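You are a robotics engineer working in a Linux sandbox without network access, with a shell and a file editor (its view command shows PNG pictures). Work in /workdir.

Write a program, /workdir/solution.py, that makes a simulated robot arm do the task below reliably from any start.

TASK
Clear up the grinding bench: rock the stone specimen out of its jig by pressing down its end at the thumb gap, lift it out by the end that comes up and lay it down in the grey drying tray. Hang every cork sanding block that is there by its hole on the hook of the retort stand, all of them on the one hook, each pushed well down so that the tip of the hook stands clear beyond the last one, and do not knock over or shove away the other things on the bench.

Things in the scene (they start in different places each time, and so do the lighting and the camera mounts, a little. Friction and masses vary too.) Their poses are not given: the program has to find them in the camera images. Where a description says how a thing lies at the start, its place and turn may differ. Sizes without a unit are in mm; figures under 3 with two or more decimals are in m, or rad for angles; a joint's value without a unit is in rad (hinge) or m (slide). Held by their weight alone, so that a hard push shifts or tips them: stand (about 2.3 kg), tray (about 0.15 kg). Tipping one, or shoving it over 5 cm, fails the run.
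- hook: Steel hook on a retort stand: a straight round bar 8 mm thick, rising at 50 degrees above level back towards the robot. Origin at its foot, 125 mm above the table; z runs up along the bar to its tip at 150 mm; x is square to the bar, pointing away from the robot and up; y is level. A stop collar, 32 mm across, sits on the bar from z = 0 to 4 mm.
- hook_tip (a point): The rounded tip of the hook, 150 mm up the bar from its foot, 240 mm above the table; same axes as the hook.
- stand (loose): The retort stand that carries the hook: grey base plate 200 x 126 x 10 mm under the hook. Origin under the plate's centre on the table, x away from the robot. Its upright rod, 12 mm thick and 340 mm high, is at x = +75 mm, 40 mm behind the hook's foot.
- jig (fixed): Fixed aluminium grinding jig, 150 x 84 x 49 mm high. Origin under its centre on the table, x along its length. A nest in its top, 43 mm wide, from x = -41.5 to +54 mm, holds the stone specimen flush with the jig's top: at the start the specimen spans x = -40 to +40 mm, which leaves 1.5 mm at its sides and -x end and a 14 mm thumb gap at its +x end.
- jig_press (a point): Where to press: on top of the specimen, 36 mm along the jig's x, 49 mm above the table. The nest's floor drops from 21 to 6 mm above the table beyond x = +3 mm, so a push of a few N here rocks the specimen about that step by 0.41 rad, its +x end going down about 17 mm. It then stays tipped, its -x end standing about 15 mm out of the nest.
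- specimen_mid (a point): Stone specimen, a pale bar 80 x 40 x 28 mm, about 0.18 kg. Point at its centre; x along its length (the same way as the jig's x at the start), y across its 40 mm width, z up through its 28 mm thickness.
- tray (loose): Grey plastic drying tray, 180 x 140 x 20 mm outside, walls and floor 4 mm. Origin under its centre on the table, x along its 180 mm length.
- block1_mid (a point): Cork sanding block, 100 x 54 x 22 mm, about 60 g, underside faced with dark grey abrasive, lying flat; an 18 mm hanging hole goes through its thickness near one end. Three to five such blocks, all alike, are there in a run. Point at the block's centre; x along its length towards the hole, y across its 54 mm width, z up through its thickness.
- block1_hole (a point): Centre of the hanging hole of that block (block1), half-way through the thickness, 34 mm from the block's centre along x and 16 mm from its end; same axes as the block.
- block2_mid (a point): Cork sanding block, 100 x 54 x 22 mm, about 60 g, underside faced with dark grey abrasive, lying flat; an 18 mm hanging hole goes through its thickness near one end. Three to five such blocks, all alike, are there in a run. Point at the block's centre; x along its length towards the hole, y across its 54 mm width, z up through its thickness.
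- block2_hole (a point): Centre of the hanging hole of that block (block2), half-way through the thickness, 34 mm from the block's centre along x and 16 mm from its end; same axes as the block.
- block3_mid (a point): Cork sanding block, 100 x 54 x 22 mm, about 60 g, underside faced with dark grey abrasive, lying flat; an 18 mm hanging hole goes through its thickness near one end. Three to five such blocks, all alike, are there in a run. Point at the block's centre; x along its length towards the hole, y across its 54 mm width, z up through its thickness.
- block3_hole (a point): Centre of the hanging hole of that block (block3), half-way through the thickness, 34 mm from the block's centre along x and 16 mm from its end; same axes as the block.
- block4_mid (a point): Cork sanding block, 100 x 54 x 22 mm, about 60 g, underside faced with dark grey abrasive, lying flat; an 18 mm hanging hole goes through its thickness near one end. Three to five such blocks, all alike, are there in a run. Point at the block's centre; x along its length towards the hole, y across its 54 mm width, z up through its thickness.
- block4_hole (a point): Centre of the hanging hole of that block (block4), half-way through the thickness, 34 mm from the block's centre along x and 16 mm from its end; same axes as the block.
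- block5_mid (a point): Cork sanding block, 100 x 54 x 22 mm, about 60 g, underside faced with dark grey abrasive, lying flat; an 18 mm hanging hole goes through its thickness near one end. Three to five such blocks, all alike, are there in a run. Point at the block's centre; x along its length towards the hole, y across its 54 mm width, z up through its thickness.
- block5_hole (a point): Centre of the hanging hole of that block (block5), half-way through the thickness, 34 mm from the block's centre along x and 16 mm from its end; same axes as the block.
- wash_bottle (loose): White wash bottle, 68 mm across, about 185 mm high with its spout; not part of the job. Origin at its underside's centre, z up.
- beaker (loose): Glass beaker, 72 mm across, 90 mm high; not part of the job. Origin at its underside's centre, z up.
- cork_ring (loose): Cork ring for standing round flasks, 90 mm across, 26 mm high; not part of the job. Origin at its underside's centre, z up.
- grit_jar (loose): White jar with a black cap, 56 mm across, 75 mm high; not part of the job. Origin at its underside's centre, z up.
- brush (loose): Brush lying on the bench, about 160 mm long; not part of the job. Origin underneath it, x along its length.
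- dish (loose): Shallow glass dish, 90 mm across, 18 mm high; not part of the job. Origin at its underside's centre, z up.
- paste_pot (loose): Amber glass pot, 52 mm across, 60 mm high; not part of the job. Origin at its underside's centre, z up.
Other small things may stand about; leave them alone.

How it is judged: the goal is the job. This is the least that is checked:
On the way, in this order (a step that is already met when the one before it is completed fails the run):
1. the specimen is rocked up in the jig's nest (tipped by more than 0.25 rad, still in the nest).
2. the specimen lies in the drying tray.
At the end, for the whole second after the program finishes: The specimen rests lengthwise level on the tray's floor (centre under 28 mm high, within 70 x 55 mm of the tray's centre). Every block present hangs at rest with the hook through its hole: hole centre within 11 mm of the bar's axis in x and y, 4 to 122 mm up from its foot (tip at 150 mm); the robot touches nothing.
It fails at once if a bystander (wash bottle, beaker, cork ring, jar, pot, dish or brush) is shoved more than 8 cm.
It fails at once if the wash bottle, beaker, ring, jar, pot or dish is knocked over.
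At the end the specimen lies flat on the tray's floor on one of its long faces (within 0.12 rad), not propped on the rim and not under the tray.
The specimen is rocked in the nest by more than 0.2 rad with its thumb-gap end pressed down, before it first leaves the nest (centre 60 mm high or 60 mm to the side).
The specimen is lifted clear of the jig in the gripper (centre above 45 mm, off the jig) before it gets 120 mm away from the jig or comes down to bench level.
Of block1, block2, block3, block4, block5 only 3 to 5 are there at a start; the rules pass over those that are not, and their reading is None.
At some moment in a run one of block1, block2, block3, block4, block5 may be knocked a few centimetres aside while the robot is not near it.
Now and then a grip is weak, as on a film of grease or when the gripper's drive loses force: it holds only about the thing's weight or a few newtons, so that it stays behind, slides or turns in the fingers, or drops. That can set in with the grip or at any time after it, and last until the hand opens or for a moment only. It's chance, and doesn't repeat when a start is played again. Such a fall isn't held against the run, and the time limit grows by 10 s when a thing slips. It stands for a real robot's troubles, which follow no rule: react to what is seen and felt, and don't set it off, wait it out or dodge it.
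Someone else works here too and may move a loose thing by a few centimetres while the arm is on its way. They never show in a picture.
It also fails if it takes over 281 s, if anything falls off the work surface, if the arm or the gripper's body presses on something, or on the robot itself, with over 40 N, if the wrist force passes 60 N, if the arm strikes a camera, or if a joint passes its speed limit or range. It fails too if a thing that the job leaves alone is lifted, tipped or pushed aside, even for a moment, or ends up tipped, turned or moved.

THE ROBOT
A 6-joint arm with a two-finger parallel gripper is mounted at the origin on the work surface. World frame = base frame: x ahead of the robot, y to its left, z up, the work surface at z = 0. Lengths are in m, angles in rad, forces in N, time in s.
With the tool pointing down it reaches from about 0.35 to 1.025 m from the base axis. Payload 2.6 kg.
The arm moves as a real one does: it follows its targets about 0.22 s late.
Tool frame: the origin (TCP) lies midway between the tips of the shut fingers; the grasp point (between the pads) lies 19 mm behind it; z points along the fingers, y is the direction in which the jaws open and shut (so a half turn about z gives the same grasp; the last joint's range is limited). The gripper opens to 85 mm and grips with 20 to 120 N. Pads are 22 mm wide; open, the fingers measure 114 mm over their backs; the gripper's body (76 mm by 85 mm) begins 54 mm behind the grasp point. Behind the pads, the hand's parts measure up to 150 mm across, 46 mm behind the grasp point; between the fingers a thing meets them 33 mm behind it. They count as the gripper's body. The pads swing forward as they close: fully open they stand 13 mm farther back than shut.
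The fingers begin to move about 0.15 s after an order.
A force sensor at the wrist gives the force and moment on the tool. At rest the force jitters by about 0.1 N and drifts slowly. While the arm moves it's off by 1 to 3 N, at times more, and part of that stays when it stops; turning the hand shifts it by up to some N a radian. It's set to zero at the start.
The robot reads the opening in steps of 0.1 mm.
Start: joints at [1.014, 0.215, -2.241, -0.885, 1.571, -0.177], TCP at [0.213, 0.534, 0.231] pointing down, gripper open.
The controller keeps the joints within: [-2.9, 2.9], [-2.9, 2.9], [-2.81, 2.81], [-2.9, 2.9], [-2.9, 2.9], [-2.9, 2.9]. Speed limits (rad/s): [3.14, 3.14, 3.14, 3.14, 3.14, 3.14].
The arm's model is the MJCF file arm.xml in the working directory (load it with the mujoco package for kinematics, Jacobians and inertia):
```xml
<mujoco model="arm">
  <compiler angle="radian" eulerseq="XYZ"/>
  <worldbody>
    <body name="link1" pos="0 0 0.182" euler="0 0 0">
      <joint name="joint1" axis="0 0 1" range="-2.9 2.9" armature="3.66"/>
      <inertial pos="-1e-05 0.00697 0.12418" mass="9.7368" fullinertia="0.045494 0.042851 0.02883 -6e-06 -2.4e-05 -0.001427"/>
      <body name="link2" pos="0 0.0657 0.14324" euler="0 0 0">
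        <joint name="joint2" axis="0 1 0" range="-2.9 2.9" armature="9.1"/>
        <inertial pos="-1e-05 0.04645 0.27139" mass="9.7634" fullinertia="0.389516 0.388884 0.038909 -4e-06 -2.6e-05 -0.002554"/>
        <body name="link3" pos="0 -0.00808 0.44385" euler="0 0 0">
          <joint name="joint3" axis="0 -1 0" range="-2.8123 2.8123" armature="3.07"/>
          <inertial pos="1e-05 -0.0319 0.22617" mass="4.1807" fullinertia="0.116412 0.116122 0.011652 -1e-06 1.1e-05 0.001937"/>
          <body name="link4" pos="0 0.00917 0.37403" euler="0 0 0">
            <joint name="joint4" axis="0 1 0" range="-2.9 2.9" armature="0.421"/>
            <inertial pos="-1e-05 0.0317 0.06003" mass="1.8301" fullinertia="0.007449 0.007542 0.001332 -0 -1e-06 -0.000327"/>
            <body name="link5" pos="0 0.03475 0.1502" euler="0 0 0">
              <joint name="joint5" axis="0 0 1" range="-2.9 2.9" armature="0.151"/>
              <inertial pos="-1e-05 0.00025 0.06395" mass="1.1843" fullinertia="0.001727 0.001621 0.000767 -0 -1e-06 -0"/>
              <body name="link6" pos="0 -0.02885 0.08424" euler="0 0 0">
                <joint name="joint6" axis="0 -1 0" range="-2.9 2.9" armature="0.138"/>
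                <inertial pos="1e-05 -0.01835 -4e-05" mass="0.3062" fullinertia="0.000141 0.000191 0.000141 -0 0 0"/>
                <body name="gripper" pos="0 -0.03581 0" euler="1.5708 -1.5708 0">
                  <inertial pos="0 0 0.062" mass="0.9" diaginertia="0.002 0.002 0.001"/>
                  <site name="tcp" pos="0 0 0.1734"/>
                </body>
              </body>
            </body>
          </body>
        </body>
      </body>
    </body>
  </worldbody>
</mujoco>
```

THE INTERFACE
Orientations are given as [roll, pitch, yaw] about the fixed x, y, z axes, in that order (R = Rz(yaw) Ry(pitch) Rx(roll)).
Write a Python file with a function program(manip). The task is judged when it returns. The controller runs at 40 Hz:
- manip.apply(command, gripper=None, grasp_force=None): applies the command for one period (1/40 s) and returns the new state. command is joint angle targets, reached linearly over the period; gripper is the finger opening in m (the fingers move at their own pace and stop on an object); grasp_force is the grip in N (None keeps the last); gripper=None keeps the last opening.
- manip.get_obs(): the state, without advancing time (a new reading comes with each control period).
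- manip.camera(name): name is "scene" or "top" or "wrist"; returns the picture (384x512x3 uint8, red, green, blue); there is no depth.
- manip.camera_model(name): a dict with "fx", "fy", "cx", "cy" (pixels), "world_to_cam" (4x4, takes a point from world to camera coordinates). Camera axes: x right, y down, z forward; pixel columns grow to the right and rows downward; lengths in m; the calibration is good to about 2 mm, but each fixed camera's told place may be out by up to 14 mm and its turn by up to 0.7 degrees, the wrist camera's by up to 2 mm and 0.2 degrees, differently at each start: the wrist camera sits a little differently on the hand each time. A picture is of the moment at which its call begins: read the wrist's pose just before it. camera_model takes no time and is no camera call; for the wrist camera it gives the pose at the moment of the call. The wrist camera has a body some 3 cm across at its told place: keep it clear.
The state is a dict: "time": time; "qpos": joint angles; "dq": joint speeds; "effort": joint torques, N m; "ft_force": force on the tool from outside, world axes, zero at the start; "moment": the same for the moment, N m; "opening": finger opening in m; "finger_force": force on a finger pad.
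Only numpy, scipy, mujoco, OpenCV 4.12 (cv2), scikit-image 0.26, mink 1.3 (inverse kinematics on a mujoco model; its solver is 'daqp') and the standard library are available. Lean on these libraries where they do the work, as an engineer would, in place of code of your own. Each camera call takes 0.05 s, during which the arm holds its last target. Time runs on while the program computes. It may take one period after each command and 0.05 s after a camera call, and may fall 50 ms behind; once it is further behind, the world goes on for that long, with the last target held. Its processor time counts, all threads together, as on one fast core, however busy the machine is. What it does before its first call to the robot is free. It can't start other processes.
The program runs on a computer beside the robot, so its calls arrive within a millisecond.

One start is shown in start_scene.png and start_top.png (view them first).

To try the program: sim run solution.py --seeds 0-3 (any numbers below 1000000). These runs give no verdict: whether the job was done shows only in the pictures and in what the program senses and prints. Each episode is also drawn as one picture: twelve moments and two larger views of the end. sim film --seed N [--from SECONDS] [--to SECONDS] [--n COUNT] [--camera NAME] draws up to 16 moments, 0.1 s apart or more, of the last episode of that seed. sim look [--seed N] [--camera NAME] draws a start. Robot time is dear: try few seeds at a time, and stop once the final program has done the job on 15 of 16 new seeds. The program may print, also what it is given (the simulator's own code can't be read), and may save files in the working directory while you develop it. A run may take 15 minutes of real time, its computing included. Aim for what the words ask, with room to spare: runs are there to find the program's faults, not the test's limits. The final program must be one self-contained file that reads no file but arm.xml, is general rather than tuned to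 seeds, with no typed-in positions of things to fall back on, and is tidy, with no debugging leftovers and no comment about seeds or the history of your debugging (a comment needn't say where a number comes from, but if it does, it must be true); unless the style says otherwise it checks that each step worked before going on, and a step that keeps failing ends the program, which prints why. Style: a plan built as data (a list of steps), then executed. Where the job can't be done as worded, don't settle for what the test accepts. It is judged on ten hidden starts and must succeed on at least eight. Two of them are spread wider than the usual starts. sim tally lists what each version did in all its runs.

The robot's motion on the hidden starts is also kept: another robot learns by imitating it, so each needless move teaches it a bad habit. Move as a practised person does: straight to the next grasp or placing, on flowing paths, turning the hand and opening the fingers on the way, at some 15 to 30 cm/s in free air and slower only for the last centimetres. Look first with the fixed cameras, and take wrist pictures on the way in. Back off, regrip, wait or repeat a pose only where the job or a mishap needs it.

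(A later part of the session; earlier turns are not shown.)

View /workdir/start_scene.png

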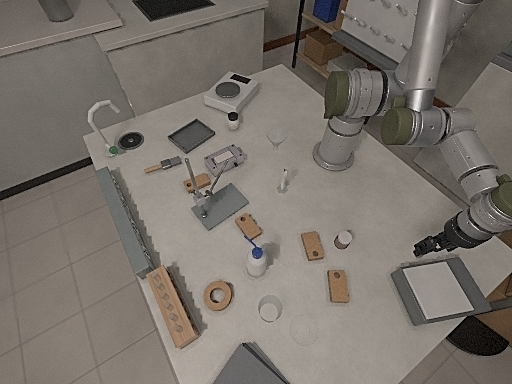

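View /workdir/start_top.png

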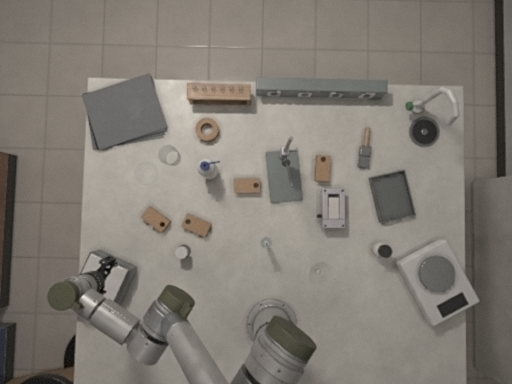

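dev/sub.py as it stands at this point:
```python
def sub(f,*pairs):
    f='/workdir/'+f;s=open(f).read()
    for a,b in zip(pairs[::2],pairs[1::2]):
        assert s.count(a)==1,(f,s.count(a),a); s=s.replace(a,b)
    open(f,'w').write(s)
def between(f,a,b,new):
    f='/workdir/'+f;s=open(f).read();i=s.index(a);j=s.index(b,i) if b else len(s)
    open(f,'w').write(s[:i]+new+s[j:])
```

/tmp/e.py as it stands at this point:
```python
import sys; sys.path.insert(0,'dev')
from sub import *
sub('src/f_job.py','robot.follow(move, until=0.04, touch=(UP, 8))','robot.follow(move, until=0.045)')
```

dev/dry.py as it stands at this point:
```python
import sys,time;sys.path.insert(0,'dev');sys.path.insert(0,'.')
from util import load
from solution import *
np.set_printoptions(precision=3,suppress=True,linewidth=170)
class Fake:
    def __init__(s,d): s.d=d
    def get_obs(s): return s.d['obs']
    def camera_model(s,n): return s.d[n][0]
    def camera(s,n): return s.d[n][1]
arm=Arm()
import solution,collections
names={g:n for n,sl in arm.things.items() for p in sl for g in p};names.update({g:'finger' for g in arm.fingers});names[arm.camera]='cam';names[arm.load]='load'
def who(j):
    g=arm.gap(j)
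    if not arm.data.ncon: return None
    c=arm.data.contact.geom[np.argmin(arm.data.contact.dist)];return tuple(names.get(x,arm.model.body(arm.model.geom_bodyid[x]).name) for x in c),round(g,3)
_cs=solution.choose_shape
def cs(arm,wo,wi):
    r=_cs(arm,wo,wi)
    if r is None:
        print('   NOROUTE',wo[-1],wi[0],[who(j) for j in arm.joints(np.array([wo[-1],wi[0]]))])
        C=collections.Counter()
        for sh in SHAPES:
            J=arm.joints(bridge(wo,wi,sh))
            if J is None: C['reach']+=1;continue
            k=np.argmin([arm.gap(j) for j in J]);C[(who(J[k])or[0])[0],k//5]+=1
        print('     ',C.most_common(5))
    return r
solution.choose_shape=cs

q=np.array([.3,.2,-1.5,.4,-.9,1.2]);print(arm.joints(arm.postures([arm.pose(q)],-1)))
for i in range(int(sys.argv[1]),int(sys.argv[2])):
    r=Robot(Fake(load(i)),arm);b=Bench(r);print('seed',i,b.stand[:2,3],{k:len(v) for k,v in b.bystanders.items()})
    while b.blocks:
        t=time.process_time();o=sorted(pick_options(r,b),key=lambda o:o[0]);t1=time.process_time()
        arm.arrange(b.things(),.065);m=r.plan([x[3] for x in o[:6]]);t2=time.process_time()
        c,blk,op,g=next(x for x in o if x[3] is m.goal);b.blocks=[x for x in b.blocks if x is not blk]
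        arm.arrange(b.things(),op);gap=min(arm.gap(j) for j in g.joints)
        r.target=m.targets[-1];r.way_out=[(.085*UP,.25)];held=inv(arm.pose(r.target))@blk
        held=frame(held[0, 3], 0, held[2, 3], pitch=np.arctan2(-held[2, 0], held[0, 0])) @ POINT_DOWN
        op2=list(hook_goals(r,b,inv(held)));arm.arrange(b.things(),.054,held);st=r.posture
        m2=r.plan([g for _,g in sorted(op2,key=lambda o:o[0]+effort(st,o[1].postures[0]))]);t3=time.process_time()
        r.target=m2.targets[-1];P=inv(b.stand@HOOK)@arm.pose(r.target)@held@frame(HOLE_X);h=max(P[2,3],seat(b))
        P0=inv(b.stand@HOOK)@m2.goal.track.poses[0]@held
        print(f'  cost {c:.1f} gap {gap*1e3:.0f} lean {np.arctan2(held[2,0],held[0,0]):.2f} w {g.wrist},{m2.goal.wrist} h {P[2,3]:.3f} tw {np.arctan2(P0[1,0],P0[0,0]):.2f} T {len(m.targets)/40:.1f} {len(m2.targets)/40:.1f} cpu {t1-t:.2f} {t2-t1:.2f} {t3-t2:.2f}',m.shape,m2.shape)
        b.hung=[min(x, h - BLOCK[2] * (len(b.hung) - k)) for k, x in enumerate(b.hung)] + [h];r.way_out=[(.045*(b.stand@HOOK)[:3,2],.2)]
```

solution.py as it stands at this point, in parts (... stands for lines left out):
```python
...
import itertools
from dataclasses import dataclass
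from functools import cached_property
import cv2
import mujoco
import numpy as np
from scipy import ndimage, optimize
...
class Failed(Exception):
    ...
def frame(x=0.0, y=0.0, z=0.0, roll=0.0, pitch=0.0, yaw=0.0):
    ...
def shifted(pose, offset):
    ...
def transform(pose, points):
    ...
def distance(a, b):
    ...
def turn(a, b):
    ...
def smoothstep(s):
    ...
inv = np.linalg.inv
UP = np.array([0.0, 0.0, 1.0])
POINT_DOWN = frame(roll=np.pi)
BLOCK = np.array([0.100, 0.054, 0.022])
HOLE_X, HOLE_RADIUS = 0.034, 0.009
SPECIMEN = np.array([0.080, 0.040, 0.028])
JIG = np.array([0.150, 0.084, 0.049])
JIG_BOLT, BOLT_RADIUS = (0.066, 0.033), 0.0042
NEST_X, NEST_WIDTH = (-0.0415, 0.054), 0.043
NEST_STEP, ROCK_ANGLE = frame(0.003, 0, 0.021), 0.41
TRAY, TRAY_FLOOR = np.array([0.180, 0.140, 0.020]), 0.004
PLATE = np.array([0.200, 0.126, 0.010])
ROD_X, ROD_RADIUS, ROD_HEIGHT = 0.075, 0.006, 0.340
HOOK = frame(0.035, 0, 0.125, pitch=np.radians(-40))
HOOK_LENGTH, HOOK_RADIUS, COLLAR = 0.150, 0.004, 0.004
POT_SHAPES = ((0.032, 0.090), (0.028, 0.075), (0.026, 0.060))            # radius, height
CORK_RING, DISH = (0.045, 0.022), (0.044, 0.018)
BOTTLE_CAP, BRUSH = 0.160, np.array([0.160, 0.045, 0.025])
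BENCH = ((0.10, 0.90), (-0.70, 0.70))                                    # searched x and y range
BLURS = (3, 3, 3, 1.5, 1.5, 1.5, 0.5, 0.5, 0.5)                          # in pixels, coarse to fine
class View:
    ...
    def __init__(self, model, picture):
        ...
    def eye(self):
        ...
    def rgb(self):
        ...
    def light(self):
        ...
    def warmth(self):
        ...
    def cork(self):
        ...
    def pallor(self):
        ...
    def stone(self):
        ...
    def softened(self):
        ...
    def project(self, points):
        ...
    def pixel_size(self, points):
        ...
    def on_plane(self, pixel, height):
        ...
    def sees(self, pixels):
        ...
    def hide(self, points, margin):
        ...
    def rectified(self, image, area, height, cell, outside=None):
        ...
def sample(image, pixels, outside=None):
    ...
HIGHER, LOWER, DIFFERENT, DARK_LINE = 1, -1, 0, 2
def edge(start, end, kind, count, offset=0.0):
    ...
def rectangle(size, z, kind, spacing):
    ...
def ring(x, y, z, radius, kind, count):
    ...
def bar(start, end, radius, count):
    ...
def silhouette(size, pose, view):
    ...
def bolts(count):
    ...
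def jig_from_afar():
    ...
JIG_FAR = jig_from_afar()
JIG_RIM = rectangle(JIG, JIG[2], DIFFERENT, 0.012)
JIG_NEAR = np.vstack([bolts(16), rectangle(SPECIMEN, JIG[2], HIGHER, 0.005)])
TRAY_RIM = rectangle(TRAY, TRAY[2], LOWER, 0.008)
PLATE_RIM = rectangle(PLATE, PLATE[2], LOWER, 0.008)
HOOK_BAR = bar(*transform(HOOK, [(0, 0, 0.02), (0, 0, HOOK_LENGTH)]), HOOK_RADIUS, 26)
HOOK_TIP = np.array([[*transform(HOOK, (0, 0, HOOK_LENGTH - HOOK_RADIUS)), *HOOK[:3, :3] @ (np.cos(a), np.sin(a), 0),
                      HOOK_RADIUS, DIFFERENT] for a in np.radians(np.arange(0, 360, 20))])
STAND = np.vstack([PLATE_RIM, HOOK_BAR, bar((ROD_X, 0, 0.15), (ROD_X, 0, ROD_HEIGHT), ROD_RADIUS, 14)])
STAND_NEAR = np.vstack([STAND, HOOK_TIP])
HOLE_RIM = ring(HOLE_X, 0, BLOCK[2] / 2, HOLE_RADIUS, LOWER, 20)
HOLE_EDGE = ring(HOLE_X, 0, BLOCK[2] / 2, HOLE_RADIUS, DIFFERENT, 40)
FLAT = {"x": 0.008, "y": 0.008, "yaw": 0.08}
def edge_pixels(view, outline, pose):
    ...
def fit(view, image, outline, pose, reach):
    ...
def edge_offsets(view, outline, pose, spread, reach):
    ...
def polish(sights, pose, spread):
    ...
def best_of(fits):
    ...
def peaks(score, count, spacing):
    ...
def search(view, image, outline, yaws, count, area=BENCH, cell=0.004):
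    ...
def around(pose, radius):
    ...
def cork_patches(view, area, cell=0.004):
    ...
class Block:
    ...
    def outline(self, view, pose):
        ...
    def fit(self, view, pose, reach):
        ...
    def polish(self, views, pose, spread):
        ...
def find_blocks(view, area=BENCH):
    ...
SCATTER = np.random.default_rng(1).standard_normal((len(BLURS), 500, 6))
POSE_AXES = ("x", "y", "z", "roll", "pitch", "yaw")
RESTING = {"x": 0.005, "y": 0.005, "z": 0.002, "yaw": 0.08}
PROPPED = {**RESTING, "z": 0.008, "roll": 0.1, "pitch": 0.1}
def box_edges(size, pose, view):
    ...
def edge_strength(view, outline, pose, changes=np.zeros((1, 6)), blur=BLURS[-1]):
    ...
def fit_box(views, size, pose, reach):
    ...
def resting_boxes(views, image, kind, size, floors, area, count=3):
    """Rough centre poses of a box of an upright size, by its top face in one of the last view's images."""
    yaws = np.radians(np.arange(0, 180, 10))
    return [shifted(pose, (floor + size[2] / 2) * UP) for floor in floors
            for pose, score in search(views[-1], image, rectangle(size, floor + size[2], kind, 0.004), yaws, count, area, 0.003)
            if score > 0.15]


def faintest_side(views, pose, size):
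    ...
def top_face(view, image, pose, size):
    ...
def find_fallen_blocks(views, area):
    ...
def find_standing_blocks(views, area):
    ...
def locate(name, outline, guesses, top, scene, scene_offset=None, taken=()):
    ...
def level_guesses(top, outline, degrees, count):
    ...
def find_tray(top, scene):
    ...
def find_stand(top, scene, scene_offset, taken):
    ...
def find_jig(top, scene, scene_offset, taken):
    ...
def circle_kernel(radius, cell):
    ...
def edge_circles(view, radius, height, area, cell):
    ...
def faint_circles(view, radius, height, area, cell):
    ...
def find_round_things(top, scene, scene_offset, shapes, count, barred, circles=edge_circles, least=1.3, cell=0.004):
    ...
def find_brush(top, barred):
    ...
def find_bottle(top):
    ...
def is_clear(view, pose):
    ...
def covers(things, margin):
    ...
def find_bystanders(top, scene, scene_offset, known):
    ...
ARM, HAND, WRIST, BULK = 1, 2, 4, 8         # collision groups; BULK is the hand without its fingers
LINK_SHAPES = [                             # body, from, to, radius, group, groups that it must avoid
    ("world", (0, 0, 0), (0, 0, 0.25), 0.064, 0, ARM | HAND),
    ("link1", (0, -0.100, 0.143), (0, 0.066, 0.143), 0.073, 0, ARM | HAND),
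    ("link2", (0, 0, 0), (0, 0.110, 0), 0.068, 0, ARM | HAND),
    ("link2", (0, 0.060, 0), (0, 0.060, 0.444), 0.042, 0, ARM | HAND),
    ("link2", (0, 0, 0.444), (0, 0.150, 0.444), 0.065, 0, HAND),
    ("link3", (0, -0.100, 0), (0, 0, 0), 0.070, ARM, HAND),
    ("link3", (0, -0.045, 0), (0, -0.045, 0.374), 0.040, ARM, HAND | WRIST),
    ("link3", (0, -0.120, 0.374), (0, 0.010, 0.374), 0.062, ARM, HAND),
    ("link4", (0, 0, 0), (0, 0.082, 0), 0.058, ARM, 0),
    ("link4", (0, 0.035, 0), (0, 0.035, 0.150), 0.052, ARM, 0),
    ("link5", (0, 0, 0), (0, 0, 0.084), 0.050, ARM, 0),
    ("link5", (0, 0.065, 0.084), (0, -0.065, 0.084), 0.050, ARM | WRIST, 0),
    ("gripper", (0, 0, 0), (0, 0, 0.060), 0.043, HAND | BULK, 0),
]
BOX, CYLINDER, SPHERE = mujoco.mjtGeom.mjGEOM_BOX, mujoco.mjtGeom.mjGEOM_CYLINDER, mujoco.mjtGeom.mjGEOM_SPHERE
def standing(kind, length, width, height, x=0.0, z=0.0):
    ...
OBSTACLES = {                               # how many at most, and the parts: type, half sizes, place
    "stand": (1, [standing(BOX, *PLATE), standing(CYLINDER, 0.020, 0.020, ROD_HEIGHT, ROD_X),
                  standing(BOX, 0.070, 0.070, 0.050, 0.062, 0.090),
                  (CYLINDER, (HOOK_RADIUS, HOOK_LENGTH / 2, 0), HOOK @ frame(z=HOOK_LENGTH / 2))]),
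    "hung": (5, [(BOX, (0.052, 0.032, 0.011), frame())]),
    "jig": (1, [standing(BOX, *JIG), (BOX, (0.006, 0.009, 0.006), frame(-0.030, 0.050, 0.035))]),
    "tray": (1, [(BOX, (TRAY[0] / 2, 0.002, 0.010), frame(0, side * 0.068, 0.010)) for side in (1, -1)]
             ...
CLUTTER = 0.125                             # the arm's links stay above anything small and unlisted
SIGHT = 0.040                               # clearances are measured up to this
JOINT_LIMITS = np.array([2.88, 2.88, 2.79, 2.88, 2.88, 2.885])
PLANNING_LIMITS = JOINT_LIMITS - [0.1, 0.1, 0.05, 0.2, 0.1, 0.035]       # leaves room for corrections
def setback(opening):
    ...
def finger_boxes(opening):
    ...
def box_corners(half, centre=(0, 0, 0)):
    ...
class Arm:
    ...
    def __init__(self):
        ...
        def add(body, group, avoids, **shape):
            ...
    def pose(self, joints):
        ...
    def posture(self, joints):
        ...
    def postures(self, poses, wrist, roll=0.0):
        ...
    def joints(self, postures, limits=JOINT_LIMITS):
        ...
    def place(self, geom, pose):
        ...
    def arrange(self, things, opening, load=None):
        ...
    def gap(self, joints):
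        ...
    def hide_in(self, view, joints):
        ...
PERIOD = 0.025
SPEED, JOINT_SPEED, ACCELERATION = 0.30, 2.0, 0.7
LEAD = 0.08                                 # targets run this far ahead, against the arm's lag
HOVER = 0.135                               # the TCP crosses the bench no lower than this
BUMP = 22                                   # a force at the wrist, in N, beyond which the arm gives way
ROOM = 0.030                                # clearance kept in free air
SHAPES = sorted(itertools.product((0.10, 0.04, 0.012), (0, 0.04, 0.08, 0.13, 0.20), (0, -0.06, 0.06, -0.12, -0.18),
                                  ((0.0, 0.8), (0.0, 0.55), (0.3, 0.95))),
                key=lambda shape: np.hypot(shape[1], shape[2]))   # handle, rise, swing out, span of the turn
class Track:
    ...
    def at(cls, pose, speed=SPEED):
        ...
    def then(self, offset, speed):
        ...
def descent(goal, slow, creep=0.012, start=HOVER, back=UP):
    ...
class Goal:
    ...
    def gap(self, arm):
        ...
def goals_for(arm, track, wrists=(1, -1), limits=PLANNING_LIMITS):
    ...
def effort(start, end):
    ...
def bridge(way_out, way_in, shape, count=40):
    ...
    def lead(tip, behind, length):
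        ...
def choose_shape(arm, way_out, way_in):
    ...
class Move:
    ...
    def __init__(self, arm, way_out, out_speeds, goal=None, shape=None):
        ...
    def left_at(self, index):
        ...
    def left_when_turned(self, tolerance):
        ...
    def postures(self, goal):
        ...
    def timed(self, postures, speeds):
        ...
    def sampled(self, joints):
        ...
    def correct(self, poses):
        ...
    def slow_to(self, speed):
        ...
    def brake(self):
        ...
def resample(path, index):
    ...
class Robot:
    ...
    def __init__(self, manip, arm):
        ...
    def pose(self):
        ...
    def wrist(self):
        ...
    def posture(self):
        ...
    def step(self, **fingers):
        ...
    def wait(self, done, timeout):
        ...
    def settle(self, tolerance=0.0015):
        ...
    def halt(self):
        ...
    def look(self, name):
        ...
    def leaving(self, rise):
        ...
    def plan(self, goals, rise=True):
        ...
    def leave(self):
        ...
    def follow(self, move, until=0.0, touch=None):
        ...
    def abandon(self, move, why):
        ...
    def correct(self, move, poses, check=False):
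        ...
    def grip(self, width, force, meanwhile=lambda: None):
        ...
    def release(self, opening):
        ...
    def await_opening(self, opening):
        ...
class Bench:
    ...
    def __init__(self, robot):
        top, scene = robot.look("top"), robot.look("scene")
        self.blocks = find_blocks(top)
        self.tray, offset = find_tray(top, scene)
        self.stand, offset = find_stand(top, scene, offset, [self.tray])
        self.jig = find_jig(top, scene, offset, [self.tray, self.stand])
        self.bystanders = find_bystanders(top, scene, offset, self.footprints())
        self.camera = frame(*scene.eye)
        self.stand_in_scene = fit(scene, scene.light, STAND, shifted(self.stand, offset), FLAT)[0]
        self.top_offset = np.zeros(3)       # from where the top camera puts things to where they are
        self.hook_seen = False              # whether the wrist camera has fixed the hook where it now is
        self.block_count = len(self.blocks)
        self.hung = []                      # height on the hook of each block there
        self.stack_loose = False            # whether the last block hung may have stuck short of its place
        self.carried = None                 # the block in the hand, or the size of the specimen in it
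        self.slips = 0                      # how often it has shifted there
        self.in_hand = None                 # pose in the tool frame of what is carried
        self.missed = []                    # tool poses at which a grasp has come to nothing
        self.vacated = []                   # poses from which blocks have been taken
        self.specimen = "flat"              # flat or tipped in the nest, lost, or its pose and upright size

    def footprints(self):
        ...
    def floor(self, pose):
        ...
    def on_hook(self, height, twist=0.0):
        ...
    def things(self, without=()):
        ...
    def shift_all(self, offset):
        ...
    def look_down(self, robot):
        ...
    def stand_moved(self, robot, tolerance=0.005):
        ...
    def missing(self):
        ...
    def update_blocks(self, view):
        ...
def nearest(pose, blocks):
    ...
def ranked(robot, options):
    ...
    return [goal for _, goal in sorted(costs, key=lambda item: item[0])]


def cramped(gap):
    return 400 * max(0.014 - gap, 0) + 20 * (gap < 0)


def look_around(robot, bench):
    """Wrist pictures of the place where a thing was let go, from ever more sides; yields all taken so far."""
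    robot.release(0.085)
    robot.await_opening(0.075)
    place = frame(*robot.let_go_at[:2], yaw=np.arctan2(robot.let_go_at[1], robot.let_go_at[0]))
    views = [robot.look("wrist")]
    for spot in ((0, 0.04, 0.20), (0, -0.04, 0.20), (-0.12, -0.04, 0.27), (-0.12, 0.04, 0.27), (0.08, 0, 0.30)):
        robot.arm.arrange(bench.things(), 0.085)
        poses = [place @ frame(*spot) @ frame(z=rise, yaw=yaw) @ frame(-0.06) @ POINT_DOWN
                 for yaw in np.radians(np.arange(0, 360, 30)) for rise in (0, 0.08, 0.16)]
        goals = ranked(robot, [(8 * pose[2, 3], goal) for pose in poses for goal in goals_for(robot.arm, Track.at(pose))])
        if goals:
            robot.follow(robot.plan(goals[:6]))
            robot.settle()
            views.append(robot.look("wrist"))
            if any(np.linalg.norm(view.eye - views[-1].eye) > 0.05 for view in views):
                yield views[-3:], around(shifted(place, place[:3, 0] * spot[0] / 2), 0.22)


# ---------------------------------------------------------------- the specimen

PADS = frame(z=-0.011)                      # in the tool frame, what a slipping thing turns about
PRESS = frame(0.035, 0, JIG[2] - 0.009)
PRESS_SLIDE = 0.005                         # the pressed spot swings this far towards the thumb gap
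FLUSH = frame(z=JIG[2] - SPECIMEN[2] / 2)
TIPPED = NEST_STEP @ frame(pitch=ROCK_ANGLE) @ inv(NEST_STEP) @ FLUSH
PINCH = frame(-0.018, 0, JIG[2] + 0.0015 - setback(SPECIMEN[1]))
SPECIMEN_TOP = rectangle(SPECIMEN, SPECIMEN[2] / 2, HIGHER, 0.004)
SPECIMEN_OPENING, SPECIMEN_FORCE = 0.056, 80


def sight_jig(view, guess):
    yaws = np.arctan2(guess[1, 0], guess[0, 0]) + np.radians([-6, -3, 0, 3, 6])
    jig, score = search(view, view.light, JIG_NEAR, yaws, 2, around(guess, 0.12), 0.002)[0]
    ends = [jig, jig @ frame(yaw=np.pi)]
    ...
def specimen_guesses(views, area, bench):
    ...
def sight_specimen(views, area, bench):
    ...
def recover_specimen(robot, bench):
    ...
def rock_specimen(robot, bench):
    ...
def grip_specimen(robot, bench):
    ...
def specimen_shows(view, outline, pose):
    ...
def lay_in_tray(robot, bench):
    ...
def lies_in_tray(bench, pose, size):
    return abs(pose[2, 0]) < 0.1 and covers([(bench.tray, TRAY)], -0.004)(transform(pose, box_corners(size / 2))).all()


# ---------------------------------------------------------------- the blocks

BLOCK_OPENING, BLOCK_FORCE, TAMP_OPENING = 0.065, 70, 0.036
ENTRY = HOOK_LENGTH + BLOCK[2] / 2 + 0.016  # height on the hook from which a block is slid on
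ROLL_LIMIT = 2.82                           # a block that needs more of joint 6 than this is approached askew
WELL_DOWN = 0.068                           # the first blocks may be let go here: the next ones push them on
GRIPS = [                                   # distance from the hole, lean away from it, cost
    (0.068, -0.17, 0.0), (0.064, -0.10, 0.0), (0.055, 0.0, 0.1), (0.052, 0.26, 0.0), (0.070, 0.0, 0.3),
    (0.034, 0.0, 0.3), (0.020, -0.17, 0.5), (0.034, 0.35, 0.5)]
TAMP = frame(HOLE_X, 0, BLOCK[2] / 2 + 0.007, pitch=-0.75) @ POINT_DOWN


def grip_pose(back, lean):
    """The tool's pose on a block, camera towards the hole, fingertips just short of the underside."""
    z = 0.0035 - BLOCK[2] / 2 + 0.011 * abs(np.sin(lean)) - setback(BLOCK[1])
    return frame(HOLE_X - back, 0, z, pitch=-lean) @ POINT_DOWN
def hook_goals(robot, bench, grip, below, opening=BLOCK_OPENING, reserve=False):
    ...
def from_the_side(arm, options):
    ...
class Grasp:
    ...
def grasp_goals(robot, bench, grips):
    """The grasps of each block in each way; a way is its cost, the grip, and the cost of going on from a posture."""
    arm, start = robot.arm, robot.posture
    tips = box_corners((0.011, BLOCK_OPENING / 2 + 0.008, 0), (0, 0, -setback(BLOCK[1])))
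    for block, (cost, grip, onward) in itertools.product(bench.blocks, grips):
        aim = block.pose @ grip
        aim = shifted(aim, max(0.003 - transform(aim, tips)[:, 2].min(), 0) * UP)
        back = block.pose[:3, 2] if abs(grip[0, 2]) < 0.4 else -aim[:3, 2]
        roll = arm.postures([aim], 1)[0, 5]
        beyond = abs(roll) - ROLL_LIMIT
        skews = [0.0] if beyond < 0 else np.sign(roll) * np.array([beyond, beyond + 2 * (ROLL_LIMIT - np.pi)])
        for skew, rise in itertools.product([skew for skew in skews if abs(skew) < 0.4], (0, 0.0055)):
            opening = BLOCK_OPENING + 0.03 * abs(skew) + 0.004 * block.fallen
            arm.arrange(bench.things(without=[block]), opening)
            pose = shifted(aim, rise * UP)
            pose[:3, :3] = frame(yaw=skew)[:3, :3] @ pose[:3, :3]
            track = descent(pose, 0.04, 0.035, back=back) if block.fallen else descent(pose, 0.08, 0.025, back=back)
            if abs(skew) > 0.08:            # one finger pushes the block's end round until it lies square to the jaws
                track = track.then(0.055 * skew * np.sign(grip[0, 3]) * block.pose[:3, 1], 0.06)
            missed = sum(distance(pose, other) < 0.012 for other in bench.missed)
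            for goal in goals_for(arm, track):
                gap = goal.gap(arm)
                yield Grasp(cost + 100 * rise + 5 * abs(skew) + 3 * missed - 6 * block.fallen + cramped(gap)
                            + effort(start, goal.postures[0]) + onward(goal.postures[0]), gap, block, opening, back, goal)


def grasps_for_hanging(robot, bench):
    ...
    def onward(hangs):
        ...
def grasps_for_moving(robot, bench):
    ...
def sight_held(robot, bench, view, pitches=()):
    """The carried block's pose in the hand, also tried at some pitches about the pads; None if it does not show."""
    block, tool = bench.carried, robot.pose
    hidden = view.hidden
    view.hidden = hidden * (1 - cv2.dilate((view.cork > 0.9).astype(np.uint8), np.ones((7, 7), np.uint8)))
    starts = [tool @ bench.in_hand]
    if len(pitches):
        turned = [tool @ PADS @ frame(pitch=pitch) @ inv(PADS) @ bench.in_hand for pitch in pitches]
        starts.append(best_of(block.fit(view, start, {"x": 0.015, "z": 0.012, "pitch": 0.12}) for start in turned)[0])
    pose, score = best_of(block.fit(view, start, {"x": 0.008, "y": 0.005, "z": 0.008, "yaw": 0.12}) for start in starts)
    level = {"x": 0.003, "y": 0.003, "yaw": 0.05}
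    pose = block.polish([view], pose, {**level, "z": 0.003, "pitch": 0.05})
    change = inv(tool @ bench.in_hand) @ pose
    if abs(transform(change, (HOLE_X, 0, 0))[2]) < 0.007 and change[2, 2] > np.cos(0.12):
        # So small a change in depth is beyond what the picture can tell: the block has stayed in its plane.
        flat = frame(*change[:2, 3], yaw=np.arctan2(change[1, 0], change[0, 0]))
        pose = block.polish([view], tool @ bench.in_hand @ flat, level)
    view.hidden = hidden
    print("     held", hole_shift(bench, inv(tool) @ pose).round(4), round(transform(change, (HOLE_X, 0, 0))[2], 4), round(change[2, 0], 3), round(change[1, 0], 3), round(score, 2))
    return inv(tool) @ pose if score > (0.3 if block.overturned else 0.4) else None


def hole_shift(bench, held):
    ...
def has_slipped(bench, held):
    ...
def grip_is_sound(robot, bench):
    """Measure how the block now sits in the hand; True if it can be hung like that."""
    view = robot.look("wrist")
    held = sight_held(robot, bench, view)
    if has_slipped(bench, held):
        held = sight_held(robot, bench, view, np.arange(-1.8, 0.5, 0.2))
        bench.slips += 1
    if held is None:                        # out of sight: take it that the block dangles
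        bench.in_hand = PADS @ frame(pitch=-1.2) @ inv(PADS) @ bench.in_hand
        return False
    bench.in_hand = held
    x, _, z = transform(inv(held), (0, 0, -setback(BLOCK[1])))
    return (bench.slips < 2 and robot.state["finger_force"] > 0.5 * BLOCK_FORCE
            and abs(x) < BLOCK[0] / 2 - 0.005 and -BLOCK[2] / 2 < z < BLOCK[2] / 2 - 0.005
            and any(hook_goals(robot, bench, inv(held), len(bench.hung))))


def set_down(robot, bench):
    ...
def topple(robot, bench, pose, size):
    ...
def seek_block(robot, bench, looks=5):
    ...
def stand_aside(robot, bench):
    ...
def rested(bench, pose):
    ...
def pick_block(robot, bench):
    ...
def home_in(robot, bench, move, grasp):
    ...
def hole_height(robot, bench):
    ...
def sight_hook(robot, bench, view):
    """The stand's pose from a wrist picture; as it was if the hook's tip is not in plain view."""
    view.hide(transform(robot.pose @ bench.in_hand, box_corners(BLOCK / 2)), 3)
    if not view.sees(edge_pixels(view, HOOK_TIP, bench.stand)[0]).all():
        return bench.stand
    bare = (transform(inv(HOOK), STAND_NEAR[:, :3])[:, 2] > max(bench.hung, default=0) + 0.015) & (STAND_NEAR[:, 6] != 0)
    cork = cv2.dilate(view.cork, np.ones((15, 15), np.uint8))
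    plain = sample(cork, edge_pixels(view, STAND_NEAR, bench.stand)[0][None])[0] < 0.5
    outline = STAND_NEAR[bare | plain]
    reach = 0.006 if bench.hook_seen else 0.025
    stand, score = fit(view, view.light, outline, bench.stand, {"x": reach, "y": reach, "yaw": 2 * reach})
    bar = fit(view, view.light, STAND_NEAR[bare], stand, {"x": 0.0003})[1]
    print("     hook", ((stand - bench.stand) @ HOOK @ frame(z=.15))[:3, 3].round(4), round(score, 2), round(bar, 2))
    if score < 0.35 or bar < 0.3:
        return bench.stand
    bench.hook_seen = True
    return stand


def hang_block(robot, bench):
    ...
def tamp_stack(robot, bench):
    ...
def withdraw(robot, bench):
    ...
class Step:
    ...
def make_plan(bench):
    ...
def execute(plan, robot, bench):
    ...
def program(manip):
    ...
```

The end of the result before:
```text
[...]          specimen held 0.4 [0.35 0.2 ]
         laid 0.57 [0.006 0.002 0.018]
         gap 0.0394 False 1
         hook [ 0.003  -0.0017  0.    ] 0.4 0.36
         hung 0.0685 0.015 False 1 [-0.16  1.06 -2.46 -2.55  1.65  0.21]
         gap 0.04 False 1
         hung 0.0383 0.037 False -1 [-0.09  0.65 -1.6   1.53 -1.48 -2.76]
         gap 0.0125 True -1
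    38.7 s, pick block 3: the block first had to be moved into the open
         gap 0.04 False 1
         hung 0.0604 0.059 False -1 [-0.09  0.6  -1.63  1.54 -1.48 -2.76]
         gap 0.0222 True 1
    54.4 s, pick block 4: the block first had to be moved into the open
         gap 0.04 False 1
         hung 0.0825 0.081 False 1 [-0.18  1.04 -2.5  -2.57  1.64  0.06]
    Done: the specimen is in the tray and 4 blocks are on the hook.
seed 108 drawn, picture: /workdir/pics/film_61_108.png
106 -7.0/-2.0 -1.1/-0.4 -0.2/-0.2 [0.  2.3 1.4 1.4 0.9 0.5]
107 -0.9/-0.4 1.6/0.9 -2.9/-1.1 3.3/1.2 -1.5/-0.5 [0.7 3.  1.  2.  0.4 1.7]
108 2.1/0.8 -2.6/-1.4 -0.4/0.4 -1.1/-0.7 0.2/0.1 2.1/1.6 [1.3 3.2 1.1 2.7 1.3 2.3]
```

```bash
cd /workdir && export OMP_NUM_THREADS=1 OPENBLAS_NUM_THREADS=1; grep -E "pick|hang|gap" data/out_108.txt; python dev/hem.py 108:33 108:50
```

View /workdir/pics/film_61_108.png

View /tmp/a.png

```text
          10.63 pick block 1
         gap 0.0394 False 1
          15.07 hang block 1
          19.29 pick block 2
         gap 0.04 False 1
          22.98 hang block 2
          28.48 pick block 3
         gap 0.0125 True -1
    38.7 s, pick block 3: the block first had to be moved into the open
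          38.7 pick block 3
         gap 0.04 False 1
          41.59 hang block 3
          46.72 pick block 4
         gap 0.0222 True 1
    54.4 s, pick block 4: the block first had to be moved into the open
          54.35 pick block 4
         gap 0.04 False 1
          56.96 hang block 4
108 [(array([0.343, 0.317]), np.float64(0.71)), (array([ 0.668, -0.273]), np.float64(-3.0))] 20
   12.9 0.0053 [0.343 0.   ] ['brush', 'finger6']
   12.5 0.005 [0.343 0.   ] ['brush', 'finger6']
   13.0 0.004 [-0.    -0.021] ['jar', 'finger7']
   {'bottle': [[0.69, 0.35]], 'brush': [[0.68, -0.35]], 'ring': [[0.7, 0.21], [0.76, -0.6], [0.89, 0.3]], 'dish': [[0.54, 0.47], [0.19, -0.2]], 'beaker': [[0.62, 0.41]], 'jar': [[0.27, -0.42], [0.24, 0.34], [0.23, -0.52], [0.74, -0.58]]}
108 [(array([0.342, 0.317]), np.float64(0.69))] 8
   12.9 0.0042 [ 0.    -0.021] ['jar', 'finger7']
   12.3 0.0042 [ 0.    -0.021] ['jar', 'finger7']
   10.1 0.0011 [-0.1  -0.03] ['jar', 'finger7']
   {'bottle': [[0.69, 0.35]], 'brush': [[0.68, -0.35]], 'ring': [[0.7, 0.21], [0.76, -0.6], [0.89, 0.3]], 'dish': [[0.54, 0.47], [0.19, -0.2]], 'beaker': [[0.62, 0.41]], 'jar': [[0.27, -0.42], [0.24, 0.34], [0.23, -0.52], [0.74, -0.58]]}
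```

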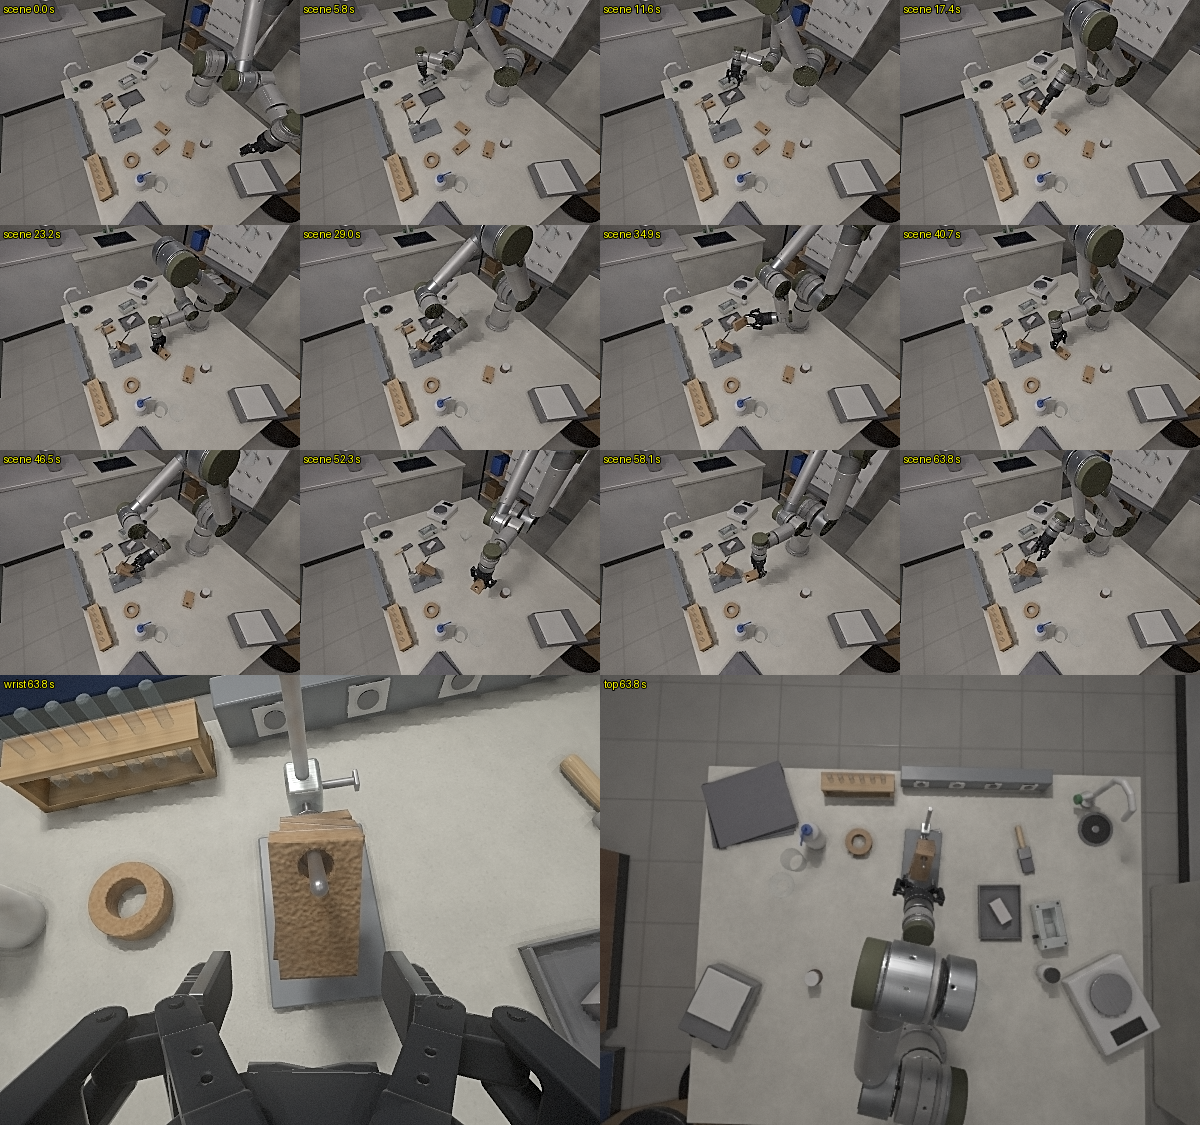

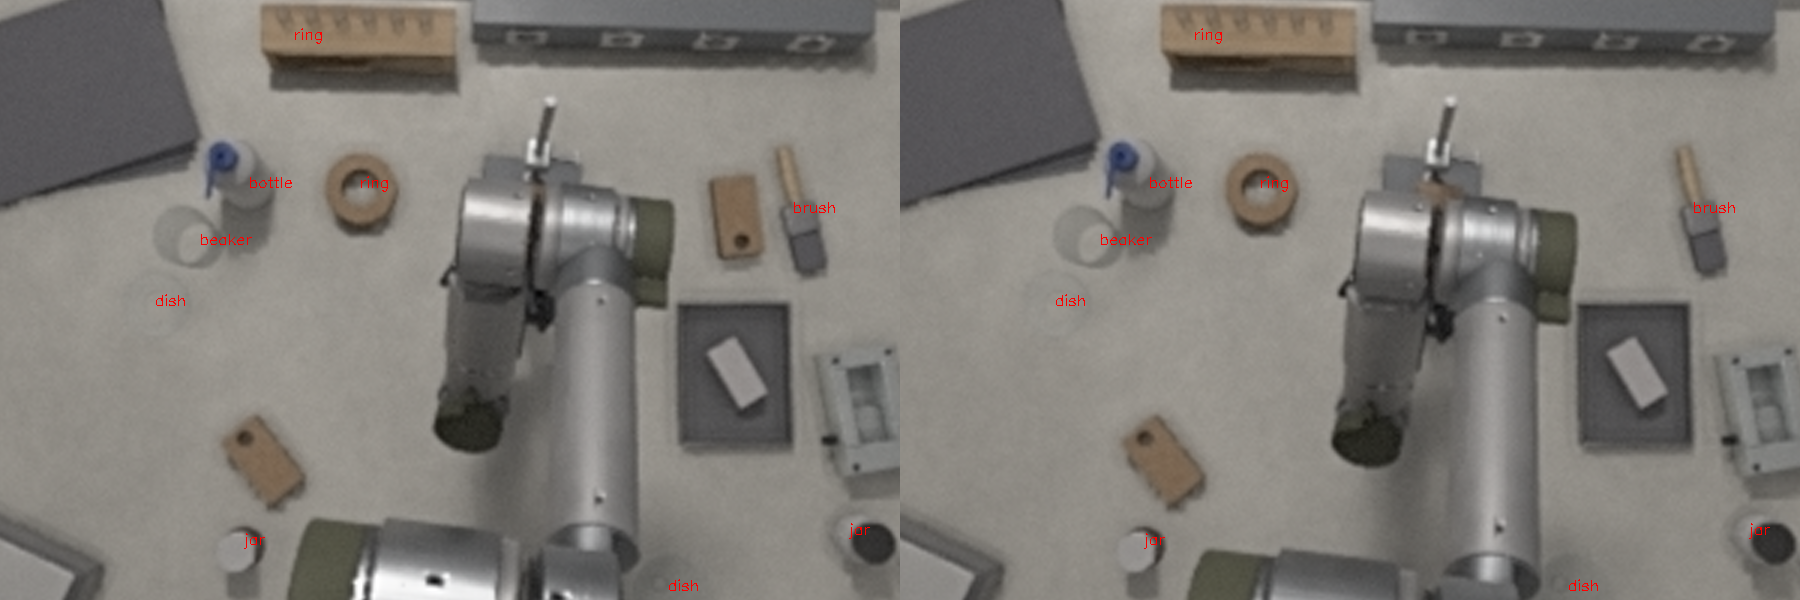

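```bash
cd /workdir && cat > dev/build.sh <<'EOF'
cat src/a_head.py src/b_vision.py src/c_survey.py src/d_arm.py src/e_motion.py src/f_job.py > /tmp/full.py
grep -v 'print("     ' /tmp/full.py > solution.py
(cat /tmp/full.py dev/harness.py; echo "FAULTS=dict([$FAULTS])") > dev/run.py
EOF
sh dev/build.sh; awk 'length>120{print FILENAME":"FNR": "length": "$0}' solution.py; python - <<'EOF'
import ast,re,collections
s=open('/workdir/solution.py').read();t=ast.parse(s)
loads=collections.Counter(n.id for n in ast.walk(t) if isinstance(n,ast.Name) and isinstance(n.ctx,ast.Load))
attrs=collections.Counter(n.attr for n in ast.walk(t) if isinstance(n,ast.Attribute) and isinstance(n.ctx,ast.Load))
for n in ast.walk(t):
    if isinstance(n,(ast.FunctionDef,ast.ClassDef)) and not loads[n.name] and not attrs[n.name]: print('unused def',n.name)
    if isinstance(n,ast.Attribute) and isinstance(n.ctx,ast.Store) and not attrs[n.attr]: print('unused attr',n.attr)
    if isinstance(n,ast.FunctionDef):
        L={m.id for m in ast.walk(n) if isinstance(m,ast.Name) and isinstance(m.ctx,ast.Load)}
        for m in ast.walk(n):
            if isinstance(m,ast.Name) and isinstance(m.ctx,ast.Store) and m.id not in L and m.id!='_': print('unused local',n.name,m.id)
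        for a in n.args.args:
            if a.arg not in L and a.arg!='self': print('unused arg',n.name,a.arg)
for n in t.body:
    if isinstance(n,ast.Assign):
        for m in ast.walk(n.targets[0]):
            if isinstance(m,ast.Name) and not loads[m.id]: print('unused const',m.id)
EOF
grep -n "print" solution.py
```

```text
solution.py:288: 125:         change = optimize.least_squares(lambda x: system @ x - wanted, change, lambda x: system, loss="soft_l1", xtol=1e-3).x
solution.py:408: 121:     across, along = [np.abs(sample(view.softened[blur], tried + d) - sample(view.softened[blur], tried - d)) @ np.ones(2)
solution.py:430: 128:             for pose, score in search(views[-1], image, rectangle(size, floor + size[2], kind, 0.004), yaws, count, area, 0.003)
solution.py:456: 121:             if score > 0.3 and max(holes) > 0.14 and (top_face(view, view.cork, pose, BLOCK).mean() < 0.5) == overturned:
solution.py:627: 129:     return kind, (length / 2, width / 2, height / 2) if kind == BOX else (length / 2, height / 2, 0), frame(x, 0, z + height / 2)
solution.py:746: 122:         lean = np.arctan2(out, up) - np.arctan2(self.forearm * np.sin(bend), self.upper_arm + self.forearm * np.cos(bend))
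solution.py:1205: 121:         """Take in the blocks that lie flat in a picture; of those it does not show, keep as many as are left to hang."""
solution.py:1212: 130:         unseen.sort(key=lambda block: -nearest(block.pose, [other for other in found if nearest(other.pose, self.blocks) > 0.02]))
solution.py:1243: 122:         goals = ranked(robot, [(8 * pose[2, 3], goal) for pose in poses for goal in goals_for(robot.arm, Track.at(pose))])
solution.py:1390: 126:     return max(fit(view, image, outline, pose, {"x": 0.003, "y": 0.001, "z": 0.003})[1] for image in (view.light, view.stone))
solution.py:1409: 121:         level, *drooping = [specimen_shows(view, top, robot.pose @ PADS @ frame(pitch=pitch) @ inv(PADS) @ bench.in_hand)
solution.py:1481: 124:                     goal = Goal(Track(poses[:count], speeds[:count]), wrist, deeper.postures[:count], deeper.joints[:count])
solution.py:1532: 122:                             + effort(start, goal.postures[0]) + onward(goal.postures[0]), gap, block, opening, back, goal)
solution.py:1649: 130:             if block.pose[2, 3] < 0.075 and not any(distance(block.pose, other.pose) < 0.03 and turn(block.pose, other.pose) < 0.4
solution.py:1755: 126:     block.pose = block.polish([view], min(found, key=lambda pose: distance(pose, aim)), {"x": 0.003, "y": 0.003, "yaw": 0.05})
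solution.py:1772: 121:     bare = (transform(inv(HOOK), STAND_NEAR[:, :3])[:, 2] > max(bench.hung, default=0) + 0.015) & (STAND_NEAR[:, 6] != 0)
unused def program
unused def __init__
unused def on_plane
unused def __init__
unused def __init__
unused def __init__
unused def __init__
unused attr disableflags
unused const SPECIMEN_TOP
584:    """A test of which points lie within a margin of the footprints of (pose, size) pairs."""
1138:        self.bystanders = find_bystanders(top, scene, offset, self.footprints())
1153:    def footprints(self):
1905:            print(f"{robot.state['time']:.1f} s, {step.name}: {why}")
1907:                print(f"Giving up: cannot {step.name}.")
1910:    print(f"Done: the specimen is in the tray and {len(bench.hung)} blocks are on the hook.")
1919:        print(f"Giving up: {why}.")
```

```bash
cd /workdir && cat > /tmp/e.py <<'EOF'
import sys; sys.path.insert(0,'dev')
from sub import *
between('src/b_vision.py','    def on_plane','    def sees','')
sub('src/b_vision.py',
'''        change = optimize.least_squares(lambda x: system @ x - wanted, change, lambda x: system, loss="soft_l1", xtol=1e-3).x
''','''        change = optimize.least_squares(lambda x: system @ x - wanted, change, lambda x: system,
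                                        loss="soft_l1", xtol=1e-3).x
''',
'''    across, along = [np.abs(sample(view.softened[blur], tried + d) - sample(view.softened[blur], tried - d)) @ np.ones(2)
''','''    image = view.softened[blur]
    across, along = [np.abs(sample(image, tried + d) - sample(image, tried - d)) @ np.ones(2)
''',
'''    return [shifted(pose, (floor + size[2] / 2) * UP) for floor in floors
            for pose, score in search(views[-1], image, rectangle(size, floor + size[2], kind, 0.004), yaws, count, area, 0.003)
            if score > 0.15]
''','''    tops = [(floor + size[2] / 2, rectangle(size, floor + size[2], kind, 0.004)) for floor in floors]
    return [shifted(pose, height * UP) for height, top in tops
            for pose, score in search(views[-1], image, top, yaws, count, area, 0.003) if score > 0.15]
''',
'''            if score > 0.3 and max(holes) > 0.14 and (top_face(view, view.cork, pose, BLOCK).mean() < 0.5) == overturned:
''','''            grey = top_face(view, view.cork, pose, BLOCK).mean() < 0.5
            if score > 0.3 and max(holes) > 0.14 and grey == overturned:
''')
sub('src/d_arm.py',
'''    return kind, (length / 2, width / 2, height / 2) if kind == BOX else (length / 2, height / 2, 0), frame(x, 0, z + height / 2)
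''','''    half = (length / 2, width / 2, height / 2) if kind == BOX else (length / 2, height / 2, 0)
    return kind, half, frame(x, 0, z + height / 2)
''',
'''        lean = np.arctan2(out, up) - np.arctan2(self.forearm * np.sin(bend), self.upper_arm + self.forearm * np.cos(bend))
''','''        lean = np.arctan2(out, up) - np.arctan2(np.sin(bend), self.upper_arm / self.forearm + np.cos(bend))
''')
sub('src/f_job.py',
'''"""Take in the blocks that lie flat in a picture; of those it does not show, keep as many as are left to hang."""''',
'''"""Take in the blocks that lie flat in a picture; of those not shown, keep as many as are left to hang."""''',
'''        unseen.sort(key=lambda block: -nearest(block.pose, [other for other in found if nearest(other.pose, self.blocks) > 0.02]))
''','''        moved = [block for block in found if nearest(block.pose, self.blocks) > 0.02]
        unseen.sort(key=lambda block: -nearest(block.pose, moved))
''',
'''        goals = ranked(robot, [(8 * pose[2, 3], goal) for pose in poses for goal in goals_for(robot.arm, Track.at(pose))])
''','''        goals = ranked(robot, [(8 * pose[2, 3], goal) for pose in poses
                               for goal in goals_for(robot.arm, Track.at(pose))])
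''',
'''    return max(fit(view, image, outline, pose, {"x": 0.003, "y": 0.001, "z": 0.003})[1] for image in (view.light, view.stone))
''','''    reach = {"x": 0.003, "y": 0.001, "z": 0.003}
    return max(fit(view, image, outline, pose, reach)[1] for image in (view.light, view.stone))
''',
'robot.pose @ PADS @ frame(pitch=pitch) @ inv(PADS) @ bench.in_hand)','robot.pose @ swung(bench.in_hand, pitch))',
'[tool @ PADS @ frame(pitch=pitch) @ inv(PADS) @ bench.in_hand for','[tool @ swung(bench.in_hand, pitch) for',
'PADS @ frame(pitch=-1.2) @ inv(PADS) @ bench.in_hand','swung(bench.in_hand, -1.2)',
'''PADS = frame(z=-0.011)                      # in the tool frame, what a slipping thing turns about
''','',
'''def look_around(''','''def swung(in_hand, pitch):
    """A pose in the hand after the thing has turned between the pads."""
    pads = frame(z=-0.011)
    return pads @ frame(pitch=pitch) @ inv(pads) @ in_hand


def look_around(''',
'SPECIMEN_TOP = rectangle(SPECIMEN, SPECIMEN[2] / 2, HIGHER, 0.004)\n','',
'''                    goal = Goal(Track(poses[:count], speeds[:count]), wrist, deeper.postures[:count], deeper.joints[:count])
''','''                    goal = Goal(Track(poses[:count], speeds[:count]), wrist,
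                                deeper.postures[:count], deeper.joints[:count])
''',
'''                yield Grasp(cost + 100 * rise + 5 * abs(skew) + 3 * missed - 6 * block.fallen + cramped(gap)
                            + effort(start, goal.postures[0]) + onward(goal.postures[0]), gap, block, opening, back, goal)
''','''                awkward = cost + 100 * rise + 5 * abs(skew) + 3 * missed - 6 * block.fallen + cramped(gap)
                travel = effort(start, goal.postures[0]) + onward(goal.postures[0])
                yield Grasp(awkward + travel, gap, block, opening, back, goal)
''',
'''            if block.pose[2, 3] < 0.075 and not any(distance(block.pose, other.pose) < 0.03 and turn(block.pose, other.pose) < 0.4
                                                    for other in bench.blocks):
''','''            alike = [other for other in bench.blocks if turn(block.pose, other.pose) < 0.4]
            if block.pose[2, 3] < 0.075 and nearest(block.pose, alike) > 0.03:
''',
'''    block.pose = block.polish([view], min(found, key=lambda pose: distance(pose, aim)), {"x": 0.003, "y": 0.003, "yaw": 0.05})
''','''    block.pose = block.polish([view], min(found, key=lambda pose: distance(pose, aim)), IN_PLANE)
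''',
'''    level = {"x": 0.003, "y": 0.003, "yaw": 0.05}
''','',
'{**level, "z"','{**IN_PLANE, "z"','@ flat, level)','@ flat, IN_PLANE)',
'TAMP = frame(','IN_PLANE = {"x": 0.003, "y": 0.003, "yaw": 0.05}\nTAMP = frame(',
'''    bare = (transform(inv(HOOK), STAND_NEAR[:, :3])[:, 2] > max(bench.hung, default=0) + 0.015) & (STAND_NEAR[:, 6] != 0)
''','''    heights = transform(inv(HOOK), STAND_NEAR[:, :3])[:, 2]
    bare = (heights > max(bench.hung, default=0) + 0.015) & (STAND_NEAR[:, 6] != 0)
''',
'    bar = fit(view, view.light, STAND_NEAR[bare]','    bare_score = fit(view, view.light, STAND_NEAR[bare]','round(bar, 2)','round(bare_score, 2)','or bar < 0.3','or bare_score < 0.3',
'or its pose and upright size\n','or its pose and size\n')
EOF
python /tmp/e.py; sh dev/build.sh; awk 'length>120{print FILENAME":"FNR": "length}' solution.py; grep -n "PADS" solution.py; python -c "import solution"; sed -n '/^def sight_held/,/^def hole_shift/p' solution.py
```

```text
def sight_held(robot, bench, view, pitches=()):
    """The carried block's pose in the hand, also tried at some pitches about the pads; None if it does not show."""
    block, tool = bench.carried, robot.pose
    hidden = view.hidden
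    view.hidden = hidden * (1 - cv2.dilate((view.cork > 0.9).astype(np.uint8), np.ones((7, 7), np.uint8)))
    starts = [tool @ bench.in_hand]
    if len(pitches):
        turned = [tool @ swung(bench.in_hand, pitch) for pitch in pitches]
        starts.append(best_of(block.fit(view, start, {"x": 0.015, "z": 0.012, "pitch": 0.12}) for start in turned)[0])
    pose, score = best_of(block.fit(view, start, {"x": 0.008, "y": 0.005, "z": 0.008, "yaw": 0.12}) for start in starts)
    pose = block.polish([view], pose, {**IN_PLANE, "z": 0.003, "pitch": 0.05})
    change = inv(tool @ bench.in_hand) @ pose
    if abs(transform(change, (HOLE_X, 0, 0))[2]) < 0.007 and change[2, 2] > np.cos(0.12):
        # So small a change in depth is beyond what the picture can tell: the block has stayed in its plane.
        flat = frame(*change[:2, 3], yaw=np.arctan2(change[1, 0], change[0, 0]))
        pose = block.polish([view], tool @ bench.in_hand @ flat, IN_PLANE)
    view.hidden = hidden
    return inv(tool) @ pose if score > (0.3 if block.overturned else 0.4) else None


def hole_shift(bench, held):
```

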